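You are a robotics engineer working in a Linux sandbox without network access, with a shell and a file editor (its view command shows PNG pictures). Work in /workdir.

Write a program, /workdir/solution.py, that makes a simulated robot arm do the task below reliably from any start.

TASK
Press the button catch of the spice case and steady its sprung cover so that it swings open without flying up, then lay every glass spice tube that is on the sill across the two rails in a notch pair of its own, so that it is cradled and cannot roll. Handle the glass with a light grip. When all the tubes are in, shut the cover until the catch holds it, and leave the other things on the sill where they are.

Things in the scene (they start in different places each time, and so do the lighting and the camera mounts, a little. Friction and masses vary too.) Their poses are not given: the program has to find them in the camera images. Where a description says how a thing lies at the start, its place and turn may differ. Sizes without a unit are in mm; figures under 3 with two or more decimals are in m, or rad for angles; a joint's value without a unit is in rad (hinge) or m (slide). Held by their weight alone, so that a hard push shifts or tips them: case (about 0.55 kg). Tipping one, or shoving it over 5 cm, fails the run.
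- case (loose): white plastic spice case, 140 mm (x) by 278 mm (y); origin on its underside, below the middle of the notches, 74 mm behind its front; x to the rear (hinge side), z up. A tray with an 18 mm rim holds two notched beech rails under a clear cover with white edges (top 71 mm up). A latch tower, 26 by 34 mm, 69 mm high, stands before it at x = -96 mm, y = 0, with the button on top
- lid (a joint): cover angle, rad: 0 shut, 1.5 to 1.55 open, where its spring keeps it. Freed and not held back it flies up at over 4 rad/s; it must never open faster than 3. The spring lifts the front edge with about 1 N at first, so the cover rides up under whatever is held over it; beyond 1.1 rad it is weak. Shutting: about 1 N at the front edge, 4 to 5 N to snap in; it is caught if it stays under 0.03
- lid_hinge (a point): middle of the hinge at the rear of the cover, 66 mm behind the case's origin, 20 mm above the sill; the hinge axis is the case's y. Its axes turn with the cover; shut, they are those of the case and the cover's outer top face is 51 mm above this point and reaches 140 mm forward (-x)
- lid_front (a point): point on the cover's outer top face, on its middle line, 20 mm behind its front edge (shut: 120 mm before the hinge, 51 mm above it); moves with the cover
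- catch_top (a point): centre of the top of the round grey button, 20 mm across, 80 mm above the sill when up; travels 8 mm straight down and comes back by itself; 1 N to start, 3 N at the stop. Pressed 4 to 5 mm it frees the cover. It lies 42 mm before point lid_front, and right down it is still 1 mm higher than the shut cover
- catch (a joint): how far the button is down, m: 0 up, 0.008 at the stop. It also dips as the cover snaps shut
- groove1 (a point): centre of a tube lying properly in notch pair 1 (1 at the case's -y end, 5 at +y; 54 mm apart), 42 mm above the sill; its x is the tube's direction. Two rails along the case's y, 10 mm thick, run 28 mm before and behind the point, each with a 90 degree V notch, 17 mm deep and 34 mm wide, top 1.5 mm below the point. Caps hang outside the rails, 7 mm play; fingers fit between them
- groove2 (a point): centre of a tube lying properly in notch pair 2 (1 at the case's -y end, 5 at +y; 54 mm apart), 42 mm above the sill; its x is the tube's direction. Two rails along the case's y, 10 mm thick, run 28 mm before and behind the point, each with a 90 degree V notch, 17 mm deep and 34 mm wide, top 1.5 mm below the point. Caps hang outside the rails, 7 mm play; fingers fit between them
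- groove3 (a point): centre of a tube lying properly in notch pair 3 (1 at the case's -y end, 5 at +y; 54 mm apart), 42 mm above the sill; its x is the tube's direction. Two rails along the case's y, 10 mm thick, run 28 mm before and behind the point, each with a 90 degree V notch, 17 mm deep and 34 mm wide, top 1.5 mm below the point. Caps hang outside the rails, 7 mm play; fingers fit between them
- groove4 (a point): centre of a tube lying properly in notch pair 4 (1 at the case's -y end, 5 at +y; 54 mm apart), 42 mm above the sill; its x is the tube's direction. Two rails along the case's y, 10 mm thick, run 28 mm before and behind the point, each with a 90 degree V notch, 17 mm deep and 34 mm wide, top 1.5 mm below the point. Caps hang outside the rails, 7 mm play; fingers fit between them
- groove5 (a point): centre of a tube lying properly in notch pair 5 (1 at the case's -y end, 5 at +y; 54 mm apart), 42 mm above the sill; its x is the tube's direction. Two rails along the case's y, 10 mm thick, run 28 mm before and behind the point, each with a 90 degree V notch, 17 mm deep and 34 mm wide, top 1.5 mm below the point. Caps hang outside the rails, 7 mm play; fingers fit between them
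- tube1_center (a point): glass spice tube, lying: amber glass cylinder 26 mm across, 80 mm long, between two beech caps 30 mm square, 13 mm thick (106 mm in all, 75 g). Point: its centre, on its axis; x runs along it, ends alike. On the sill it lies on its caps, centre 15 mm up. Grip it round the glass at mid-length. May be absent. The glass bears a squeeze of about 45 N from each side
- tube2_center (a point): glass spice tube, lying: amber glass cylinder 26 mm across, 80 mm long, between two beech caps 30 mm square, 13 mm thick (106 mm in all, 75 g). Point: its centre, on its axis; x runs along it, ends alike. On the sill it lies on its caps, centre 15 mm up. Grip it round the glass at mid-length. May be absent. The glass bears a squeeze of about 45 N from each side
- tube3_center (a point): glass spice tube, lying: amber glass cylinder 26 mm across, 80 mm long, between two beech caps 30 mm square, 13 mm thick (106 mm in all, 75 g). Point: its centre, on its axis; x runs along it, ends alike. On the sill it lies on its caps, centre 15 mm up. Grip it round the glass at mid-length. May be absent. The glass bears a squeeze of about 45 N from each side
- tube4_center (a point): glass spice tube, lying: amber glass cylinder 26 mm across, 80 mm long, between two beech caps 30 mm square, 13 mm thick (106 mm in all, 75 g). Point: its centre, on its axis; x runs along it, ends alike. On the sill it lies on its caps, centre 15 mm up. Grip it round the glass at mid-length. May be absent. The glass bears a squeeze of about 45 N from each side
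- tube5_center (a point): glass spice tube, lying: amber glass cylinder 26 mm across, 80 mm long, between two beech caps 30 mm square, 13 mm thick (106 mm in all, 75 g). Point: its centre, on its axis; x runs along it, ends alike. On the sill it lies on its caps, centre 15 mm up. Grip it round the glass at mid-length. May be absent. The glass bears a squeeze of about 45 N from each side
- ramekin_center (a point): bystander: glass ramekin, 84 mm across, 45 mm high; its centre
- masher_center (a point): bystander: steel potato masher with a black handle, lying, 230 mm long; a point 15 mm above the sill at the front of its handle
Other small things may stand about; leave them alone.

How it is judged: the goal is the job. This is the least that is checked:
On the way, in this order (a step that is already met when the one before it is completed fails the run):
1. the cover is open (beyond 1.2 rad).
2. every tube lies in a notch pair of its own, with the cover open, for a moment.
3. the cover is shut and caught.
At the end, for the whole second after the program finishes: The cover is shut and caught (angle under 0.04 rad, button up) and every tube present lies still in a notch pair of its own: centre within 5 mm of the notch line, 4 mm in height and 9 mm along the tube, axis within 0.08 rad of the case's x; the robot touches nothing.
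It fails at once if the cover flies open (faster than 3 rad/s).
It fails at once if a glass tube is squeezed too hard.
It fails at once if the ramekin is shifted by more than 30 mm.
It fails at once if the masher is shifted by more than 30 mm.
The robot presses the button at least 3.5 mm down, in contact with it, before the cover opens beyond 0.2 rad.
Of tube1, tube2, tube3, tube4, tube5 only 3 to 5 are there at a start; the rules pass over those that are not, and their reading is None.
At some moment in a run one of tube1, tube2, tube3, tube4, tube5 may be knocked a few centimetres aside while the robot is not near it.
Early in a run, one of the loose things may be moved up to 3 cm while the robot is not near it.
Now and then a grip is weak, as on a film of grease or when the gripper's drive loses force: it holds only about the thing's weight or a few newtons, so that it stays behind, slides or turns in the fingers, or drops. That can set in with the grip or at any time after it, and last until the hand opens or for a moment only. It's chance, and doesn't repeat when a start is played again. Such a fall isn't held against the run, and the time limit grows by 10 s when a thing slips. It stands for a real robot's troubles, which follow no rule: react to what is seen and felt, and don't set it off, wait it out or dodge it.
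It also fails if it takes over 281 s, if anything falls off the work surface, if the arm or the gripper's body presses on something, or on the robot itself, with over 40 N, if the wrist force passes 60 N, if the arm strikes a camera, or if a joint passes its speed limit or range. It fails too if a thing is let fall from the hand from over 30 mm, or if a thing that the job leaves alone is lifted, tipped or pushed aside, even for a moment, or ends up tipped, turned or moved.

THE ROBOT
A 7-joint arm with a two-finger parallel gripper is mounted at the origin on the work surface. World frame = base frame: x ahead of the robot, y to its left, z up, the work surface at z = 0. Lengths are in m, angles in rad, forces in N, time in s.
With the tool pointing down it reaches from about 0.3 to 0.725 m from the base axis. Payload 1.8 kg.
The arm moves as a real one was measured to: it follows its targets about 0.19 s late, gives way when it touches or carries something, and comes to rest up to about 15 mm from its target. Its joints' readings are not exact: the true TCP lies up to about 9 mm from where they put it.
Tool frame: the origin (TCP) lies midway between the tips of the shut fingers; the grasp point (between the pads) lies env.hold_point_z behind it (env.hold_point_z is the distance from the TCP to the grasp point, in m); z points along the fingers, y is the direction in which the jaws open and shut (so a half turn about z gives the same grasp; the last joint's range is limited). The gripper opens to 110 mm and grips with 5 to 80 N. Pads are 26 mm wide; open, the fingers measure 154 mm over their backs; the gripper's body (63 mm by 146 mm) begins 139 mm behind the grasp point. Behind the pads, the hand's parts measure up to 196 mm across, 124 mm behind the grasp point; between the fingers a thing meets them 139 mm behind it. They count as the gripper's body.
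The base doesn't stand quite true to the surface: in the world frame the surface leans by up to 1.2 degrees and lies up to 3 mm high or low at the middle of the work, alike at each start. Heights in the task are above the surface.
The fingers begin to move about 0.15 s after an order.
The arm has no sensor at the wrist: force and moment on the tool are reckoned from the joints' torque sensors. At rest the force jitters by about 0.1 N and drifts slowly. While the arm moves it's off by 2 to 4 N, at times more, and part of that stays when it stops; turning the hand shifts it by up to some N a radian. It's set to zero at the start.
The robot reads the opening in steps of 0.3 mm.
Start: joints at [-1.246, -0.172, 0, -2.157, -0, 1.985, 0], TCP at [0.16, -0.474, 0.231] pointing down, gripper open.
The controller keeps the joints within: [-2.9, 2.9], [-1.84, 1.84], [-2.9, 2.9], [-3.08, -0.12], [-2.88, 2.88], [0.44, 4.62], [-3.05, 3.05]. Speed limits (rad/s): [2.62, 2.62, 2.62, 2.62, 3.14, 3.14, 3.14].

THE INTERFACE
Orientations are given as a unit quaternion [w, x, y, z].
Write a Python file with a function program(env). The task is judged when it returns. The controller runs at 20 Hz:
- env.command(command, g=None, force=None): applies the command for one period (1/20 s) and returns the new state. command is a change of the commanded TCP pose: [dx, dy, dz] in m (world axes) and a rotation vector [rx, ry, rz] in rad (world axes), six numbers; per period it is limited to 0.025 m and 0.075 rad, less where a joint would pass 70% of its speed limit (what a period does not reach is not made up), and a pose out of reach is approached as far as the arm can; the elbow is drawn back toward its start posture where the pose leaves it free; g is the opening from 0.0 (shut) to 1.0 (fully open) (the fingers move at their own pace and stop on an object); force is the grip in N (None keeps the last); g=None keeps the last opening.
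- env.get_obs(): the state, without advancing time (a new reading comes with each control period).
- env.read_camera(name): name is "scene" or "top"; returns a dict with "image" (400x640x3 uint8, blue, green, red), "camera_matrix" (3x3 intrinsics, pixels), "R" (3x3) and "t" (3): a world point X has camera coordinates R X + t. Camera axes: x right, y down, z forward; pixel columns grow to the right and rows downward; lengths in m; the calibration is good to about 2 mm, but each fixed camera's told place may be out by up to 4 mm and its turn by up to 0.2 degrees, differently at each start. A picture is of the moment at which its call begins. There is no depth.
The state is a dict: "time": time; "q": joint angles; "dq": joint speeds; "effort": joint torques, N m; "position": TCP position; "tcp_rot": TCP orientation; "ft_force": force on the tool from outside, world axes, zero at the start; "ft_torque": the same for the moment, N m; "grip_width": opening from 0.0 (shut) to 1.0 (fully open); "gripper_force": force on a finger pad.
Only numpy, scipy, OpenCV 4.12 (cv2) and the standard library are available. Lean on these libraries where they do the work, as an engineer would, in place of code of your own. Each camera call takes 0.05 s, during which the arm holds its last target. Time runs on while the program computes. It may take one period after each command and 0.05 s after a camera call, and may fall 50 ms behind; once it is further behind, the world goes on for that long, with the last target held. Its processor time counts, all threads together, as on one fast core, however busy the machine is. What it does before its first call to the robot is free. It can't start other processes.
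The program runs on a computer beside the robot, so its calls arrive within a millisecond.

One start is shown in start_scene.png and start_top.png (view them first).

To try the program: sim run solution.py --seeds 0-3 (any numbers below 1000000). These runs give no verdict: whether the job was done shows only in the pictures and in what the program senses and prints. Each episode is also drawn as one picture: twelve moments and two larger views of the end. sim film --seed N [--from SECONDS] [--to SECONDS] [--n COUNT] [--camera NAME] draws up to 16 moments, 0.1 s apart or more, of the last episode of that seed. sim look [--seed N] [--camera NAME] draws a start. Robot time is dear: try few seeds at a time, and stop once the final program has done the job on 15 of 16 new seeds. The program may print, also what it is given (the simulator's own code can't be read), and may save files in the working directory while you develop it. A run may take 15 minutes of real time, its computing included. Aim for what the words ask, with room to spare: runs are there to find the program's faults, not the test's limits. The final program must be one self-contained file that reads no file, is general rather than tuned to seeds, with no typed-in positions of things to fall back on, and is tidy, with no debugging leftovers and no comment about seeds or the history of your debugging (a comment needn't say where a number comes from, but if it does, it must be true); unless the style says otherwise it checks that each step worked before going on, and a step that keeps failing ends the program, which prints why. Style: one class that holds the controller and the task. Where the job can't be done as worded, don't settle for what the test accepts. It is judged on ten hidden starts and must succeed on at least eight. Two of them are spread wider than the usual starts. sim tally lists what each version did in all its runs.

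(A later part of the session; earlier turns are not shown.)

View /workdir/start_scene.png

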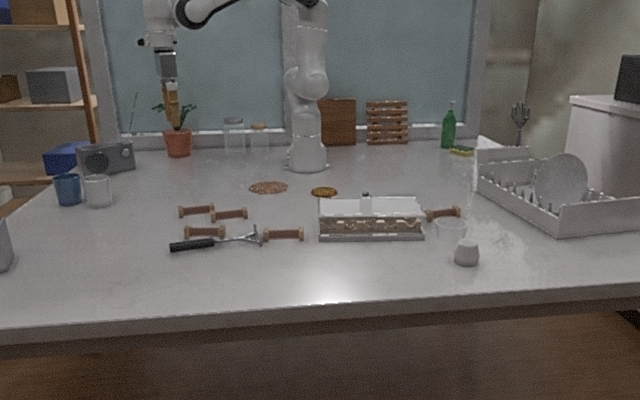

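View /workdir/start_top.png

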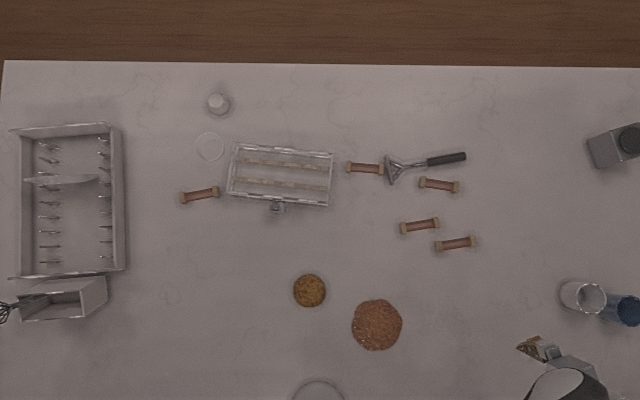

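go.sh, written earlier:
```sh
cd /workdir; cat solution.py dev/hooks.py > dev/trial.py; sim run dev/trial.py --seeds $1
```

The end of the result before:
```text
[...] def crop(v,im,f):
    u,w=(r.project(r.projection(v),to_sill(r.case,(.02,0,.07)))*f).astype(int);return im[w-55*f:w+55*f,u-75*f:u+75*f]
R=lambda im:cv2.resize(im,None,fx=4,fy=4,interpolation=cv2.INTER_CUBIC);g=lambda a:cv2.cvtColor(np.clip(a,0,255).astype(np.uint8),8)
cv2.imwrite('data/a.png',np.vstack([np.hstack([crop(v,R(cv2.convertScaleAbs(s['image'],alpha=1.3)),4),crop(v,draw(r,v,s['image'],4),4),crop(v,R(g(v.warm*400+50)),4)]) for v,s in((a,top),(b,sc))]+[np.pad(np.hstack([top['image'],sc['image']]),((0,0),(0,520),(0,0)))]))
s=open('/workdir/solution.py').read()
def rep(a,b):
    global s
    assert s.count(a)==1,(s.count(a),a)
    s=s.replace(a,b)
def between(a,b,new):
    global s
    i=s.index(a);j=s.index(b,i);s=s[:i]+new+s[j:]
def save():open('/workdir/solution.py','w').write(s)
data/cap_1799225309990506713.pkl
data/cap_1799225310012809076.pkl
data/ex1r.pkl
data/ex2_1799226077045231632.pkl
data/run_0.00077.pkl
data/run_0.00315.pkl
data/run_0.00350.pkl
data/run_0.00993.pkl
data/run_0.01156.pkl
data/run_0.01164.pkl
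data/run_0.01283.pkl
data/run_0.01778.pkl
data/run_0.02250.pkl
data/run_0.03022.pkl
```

```bash
cd /workdir && sh dev/go.sh 101-102 2>&1 | cut -c1-330 | grep -v " lower \| inspect "
```

```text
seed 101: ran (184.81 s, 2.61 s of it while the program computed)
  peaks (forces smoothed over 0.04 s; joint_speed as a share of its limit): {'wrist_N': 12.54, 'joint_speed': 0.53}
  printed:
    0.3 survey case [493.3 190.5  36. ] cover 0.00 in [] loose [[354, -251, 15, 891], [383, -357, 15, 344], [501, 431, 15, 498], [589, -351, 15, 764], [656, 16, 15, 1166]] masher [ 635.  -45. 4154.] walls [0.545]
    24.0 calibrate (array([  4.2,   3.5,   2.8, -10. ,  12. ,   5.6,   0. ,  -0.9,   0.6,   1.9,   0.1,  -0.6,   0.3,  -3. ,   7.8,  -5.8,   0.4]), 3, 3)
    26.8 survey case [492.4 193.   35.7] cover 0.00 in [] loose [[352, -251, 15, 890], [381, -358, 15, 345], [500, 434, 15, 498], [588, -351, 15, 766], [655, 17, 15, 1166]] masher [ 637.  -40. 4154.] walls [0.55]
    45.3 survey case [495.1 190.6  38.5] cover 1.56 in [] loose [[352, -251, 15, 891], [381, -358, 15, 345], [500, 434, 15, 497], [549, -366, 15, 766], [655, 17, 15, 1165]] masher [ 635.  -45. 4154.] walls [0.55]
    56.5 pick held [ 0.8 13.  -2. ] w 23.1 f 15.0 room 76 tilt [0. 0.]
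    69.1 survey case [495.4 191.1  39.7] cover 1.56 in [(2, 4.0, -0.9)] loose [[352, -251, 15, 891], [381, -358, 15, 345], [500, 434, 15, 496], [655, 17, 15, 1163]] masher [ 635.  -45. 4154.] walls [0.55]
    79.4 pick held [ 0.5 13.  -2.7] w 23.1 f 15.0 room 42 tilt [0. 0.]
    91.1 survey case [495.5 191.8  39.2] cover 1.56 in [(0, 1.3, -1.0), (2, 4.1, -1.2)] loose [[352, -251, 15, 891], [381, -358, 15, 344], [655, 17, 15, 1163]] masher [ 635.  -45. 4154.] walls [0.55]
    101.2 pick held [ 0.1 13.3 -1. ] w 23.1 f 15.0 room 33 tilt [0. 0.]
    114.4 survey case [495.6 192.6  37.4] cover 1.56 in [(0, 1.5, -1.3), (2, 4.4, -1.4), (4, 4.0, -0.7)] loose [[352, -251, 15, 890], [655, 17, 15, 1162]] masher [ 635.  -45. 4154.] walls [0.55]
    124.8 pick held [ 0.2 12.8 -0.2] w 23.1 f 15.0 room 111 tilt [0. 0.]
    136.7 survey case [495.7 193.5  39.9] cover 1.56 in [(0, 1.4, -1.8), (1, 4.3, -1.3), (2, 4.4, -2.0), (4, 4.1, -1.1)] loose [[655, 17, 15, 1163]] masher [ 635.  -45. 4154.] walls [0.55]
    136.7 way_out [14.1 14.1 40. ]
    149.7 pick held [ 0.5 10.2 -1.5] w 23.1 f 15.0 room 12 tilt [15.  0.]
    165.7 survey case [495.9 194.   39. ] cover 1.56 in [(0, 1.2, -1.5), (1, 4.2, -1.2), (2, 4.1, -1.5), (3, 1.1, -0.5), (4, 3.8, -0.5)] loose [] masher [ 635.  -45. 4154.] walls [0.55]
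    183.2 survey case [498.7 196.2  32.3] cover 0.00 in [(0, 0.7, -2.3), (1, 2.2, -2.5), (2, 2.3, -2.2), (3, 0.3, -1.6), (4, 2.8, -2.1)] loose [] masher [ 635.  -45. 4154.] walls [0.55]
    Done: all 5 tubes lie in notches and the cover is shut.
    log 0.00131
seed 102: ran (134.28 s, 1.33 s of it while the program computed)
  peaks (forces smoothed over 0.04 s; joint_speed as a share of its limit): {'wrist_N': 10.64, 'joint_speed': 0.57}
  printed:
    0.3 survey case [505.  138.4 -78.7] cover 0.00 in [] loose [[418, -187, 15, -543], [438, -319, 15, 1246], [572, -294, 15, -226]] masher [ 682. -251. 6074.] walls [0.555]
    24.1 calibrate (array([ 2.5,  0.8,  7.1, -5.5, 10.9, -2. ,  0. , -1.7, -0.3,  0.2,  0.2, -1.4, -0. , -0.7,  8.2, -5.5, -0.6]), 3, 3)
    27.0 survey case [501.7 137.6 -79. ] cover 0.00 in [] loose [[415, -187, 15, -541], [469, -296, 15, 1248], [568, -294, 15, -226]] masher [ 677. -251. 6074.] walls [0.555]
    45.3 survey case [503.9 134.8 -82. ] cover 1.56 in [] loose [[415, -187, 15, -540], [469, -295, 15, 1248], [568, -294, 15, -227]] masher [ 677. -251. 6074.] walls [0.555]
    56.2 pick held [ 0.3 13.3 -1.7] w 23.4 f 15.0 room 64 tilt [0. 0.]
    71.4 survey case [503.9 135.1 -81.9] cover 1.56 in [(2, 1.6, -0.0)] loose [[415, -187, 15, -540], [469, -296, 15, 1251]] masher [ 677. -251. 6074.] walls [0.553]
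    81.5 pick held [ 0.3 13.4 -0.3] w 23.4 f 15.0 room 47 tilt [0. 0.]
    93.7 survey case [504.  135.  -81.2] cover 1.56 in [(0, 1.3, -0.1), (2, 1.9, 0.6)] loose [[415, -187, 15, -540]] masher [ 677. -251. 6074.] walls [0.555]
    103.0 pick held [ 0.7 13.3 -3.3] w 23.4 f 15.0 room 140 tilt [0. 0.]
    115.4 survey case [504.1 135.5 -81.8] cover 1.56 in [(0, 1.3, -0.6), (2, 2.0, 0.1), (4, 1.0, 0.4)] loose [] masher [ 677. -251. 6074.] walls [0.555]
    132.7 survey case [506.5 140.1 -86.2] cover 0.00 in [(0, 0.9, -3.9), (2, 1.4, -3.5), (4, 0.9, -3.5)] loose [] masher [ 677. -251. 6074.] walls [0.553]
    Done: all 3 tubes lie in notches and the cover is shut.
    log 0.01102
seed 101 drawn, picture: /workdir/pics/film_29_101.png
seed 102 drawn, picture: /workdir/pics/film_29_102.png
2 run
```

```bash
cd /workdir && export OMP_NUM_THREADS=1 PYTHONPATH=dev && python3 dev/t9.py 0.00131 0.01102; python3 dev/t3.py 0.01102 5; cp data/a.png data/a1.png; python3 dev/t3.py 0.00131 7 >/dev/null
```

View /workdir/data/a1.png

View /workdir/data/a.png

```text
Traceback (most recent call last):
  File "/workdir/dev/t9.py", line 1, in <module>
    from off import *
  File "/workdir/dev/off.py", line 1, in <module>
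    import sys,pickle,glob,time,numpy as np,cv2
ModuleNotFoundError: No module named 'cv2'
Traceback (most recent call last):
  File "/workdir/dev/t3.py", line 1, in <module>
    from off import *
  File "/workdir/dev/off.py", line 1, in <module>
    import sys,pickle,glob,time,numpy as np,cv2
ModuleNotFoundError: No module named 'cv2'
Traceback (most recent call last):
  File "/workdir/dev/t3.py", line 1, in <module>
    from off import *
  File "/workdir/dev/off.py", line 1, in <module>
    import sys,pickle,glob,time,numpy as np,cv2
ModuleNotFoundError: No module named 'cv2'
```

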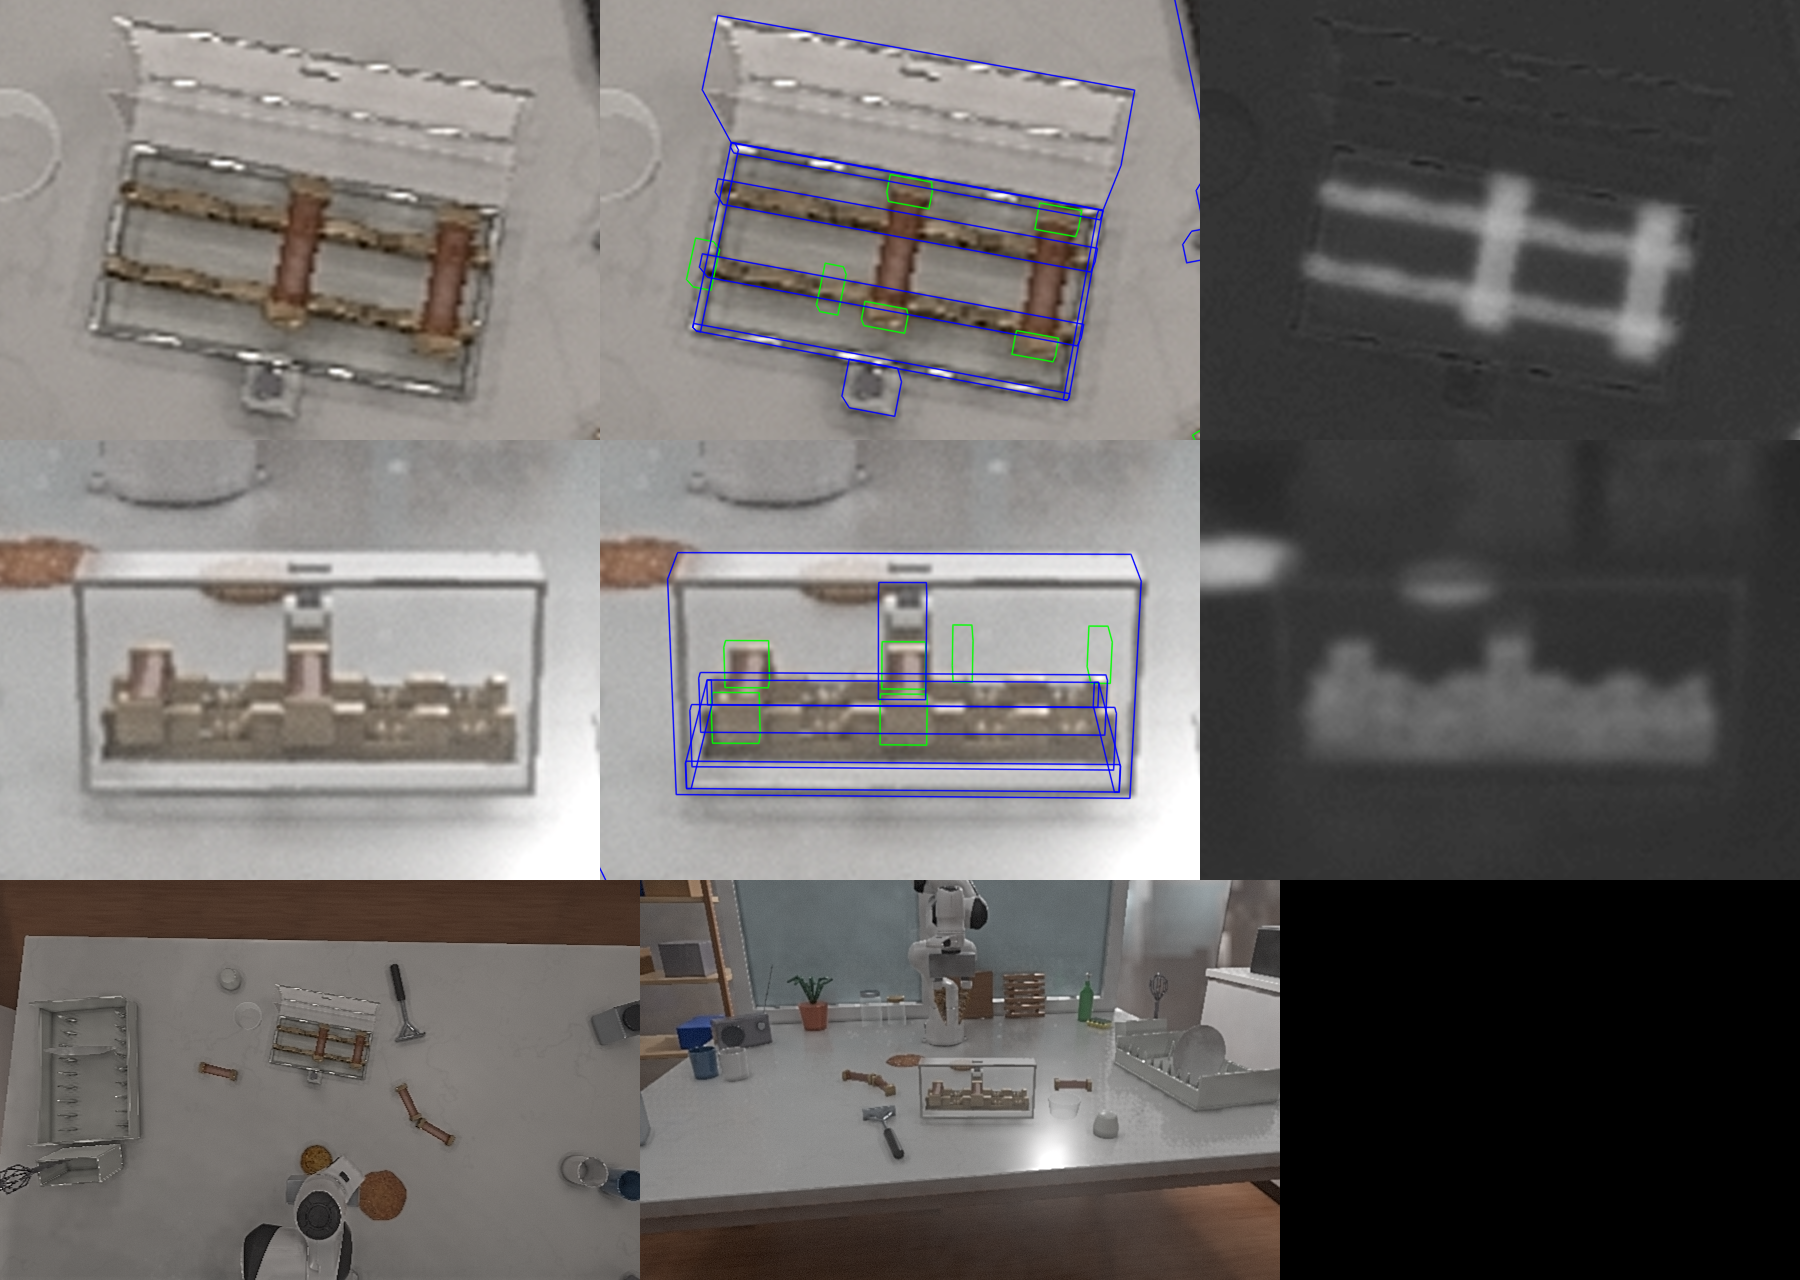

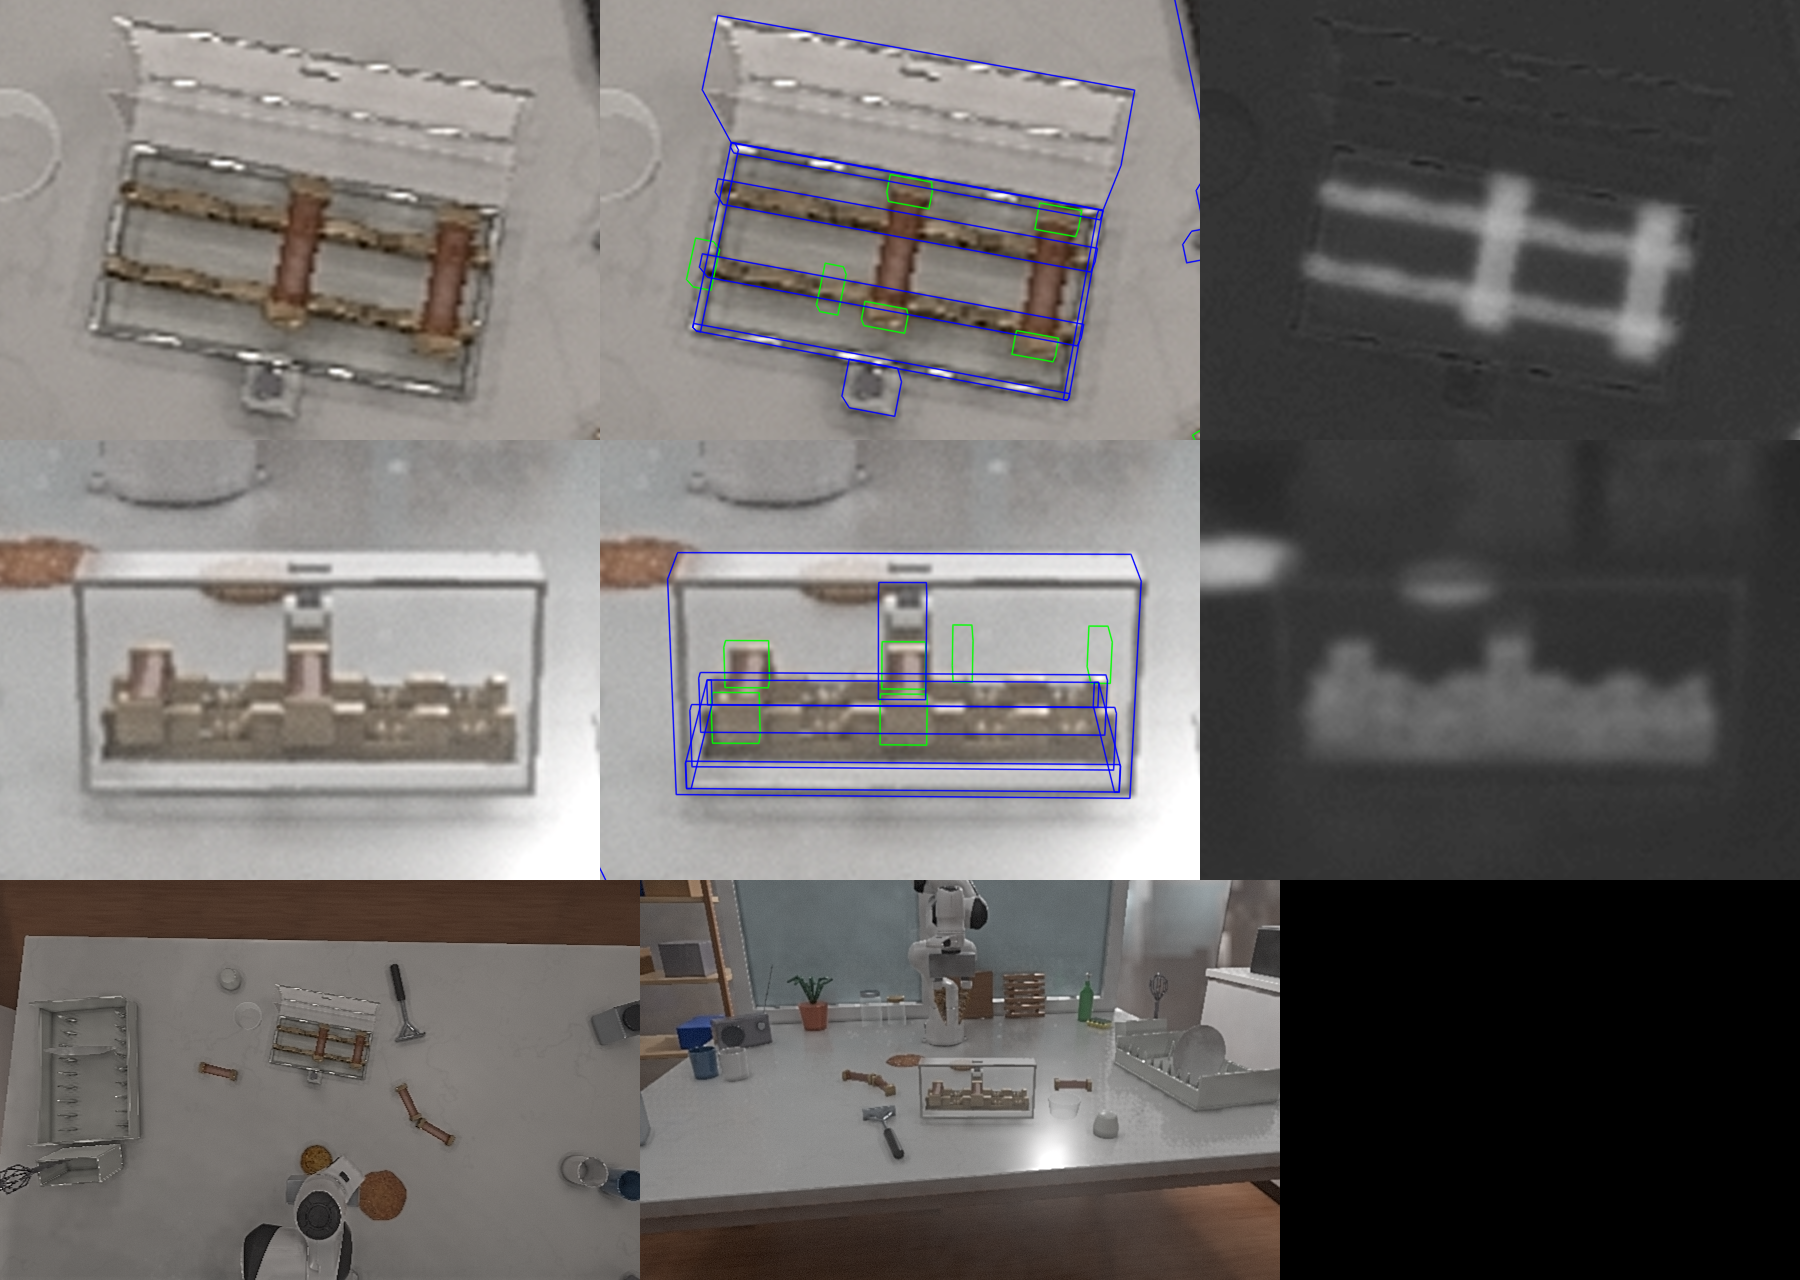

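```bash
cd /workdir && export OMP_NUM_THREADS=1 && python3 dev/t9.py 0.00131 0.01102; python3 dev/t3.py 0.01102 6; cp data/a.png data/a1.png; python3 dev/t3.py 0.00131 8 >/dev/null; python3 -c "
import cv2,numpy as np
cv2.imwrite('data/b.png',np.vstack([cv2.imread('data/a1.png')[:440],cv2.imread('data/a.png')[:440]]))"
```

View /workdir/data/b.png

```text
data/run_0.00131.pkl
   5 0 [0.85 0.87 0.88 0.88 0.88] false 0.58 fit 0.14 0.02 cover 0.00 [0.077 0.027] mash 0.79
   5 0 [0.85 0.87 0.88 0.88 0.89] false 0.58 fit 0.06 0.02 cover 1.56 [0.058 0.152] mash 0.79
   5 1 [0.76 0.85 0.87 0.88 0.88] false 0.58 fit 0.04 0.03 cover 1.56 [0.059 0.152] mash 0.79
   5 2 [0.76 0.81 0.85 0.87 0.88] false 0.58 fit 0.06 0.03 cover 1.56 [0.061 0.153] mash 0.79
   5 3 [0.76 0.79 0.8  0.85 0.87] false 0.59 fit 0.05 0.03 cover 1.56 [0.061 0.153] mash 0.79
   5 4 [0.74 0.75 0.79 0.8  0.85] false 0.60 fit 0.06 0.04 cover 1.56 [0.06  0.152] mash 0.79
   5 5 [0.74 0.74 0.74 0.79 0.79] false 0.62 fit 0.07 0.04 cover 1.56 [0.062 0.15 ] mash 0.81
   5 5 [0.67 0.68 0.71 0.74 0.74] false 0.58 fit 0.08 0.05 cover 0.00 [0.084 0.025] mash 0.81
data/run_0.01102.pkl
   3 0 [0.9  0.9  0.91] false 0.54 fit 0.08 0.02 cover 0.00 [0.071 0.028] mash 0.82
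   3 0 [0.9  0.91 0.91] false 0.55 fit 0.04 0.02 cover 1.56 [0.061 0.137] mash 0.82
   3 1 [0.85 0.89 0.91] false 0.57 fit 0.04 0.04 cover 1.56 [0.063 0.134] mash 0.82
   3 2 [0.83 0.84 0.9 ] false 0.57 fit 0.04 0.04 cover 1.56 [0.061 0.135] mash 0.82
   3 3 [0.84 0.84 0.86] false 0.58 fit 0.06 0.04 cover 1.56 [0.06  0.134] mash 0.82
   3 3 [0.76 0.78 0.79] false 0.56 fit 0.07 0.07 cover 0.00 [0.071 0.028] mash 0.82
Traceback (most recent call last):
  File "/workdir/dev/t3.py", line 3, in <module>
    top,sc=V[2*k],V[2*k+1];r=robot();r.errors=top['errors'];r.case=top['case'];r.filled=top['filled'];r.tube_count=9
           ~^^^^^
IndexError: list index out of range
Traceback (most recent call last):
  File "/workdir/dev/t3.py", line 3, in <module>
    top,sc=V[2*k],V[2*k+1];r=robot();r.errors=top['errors'];r.case=top['case'];r.filled=top['filled'];r.tube_count=9
           ~^^^^^
IndexError: list index out of range
```

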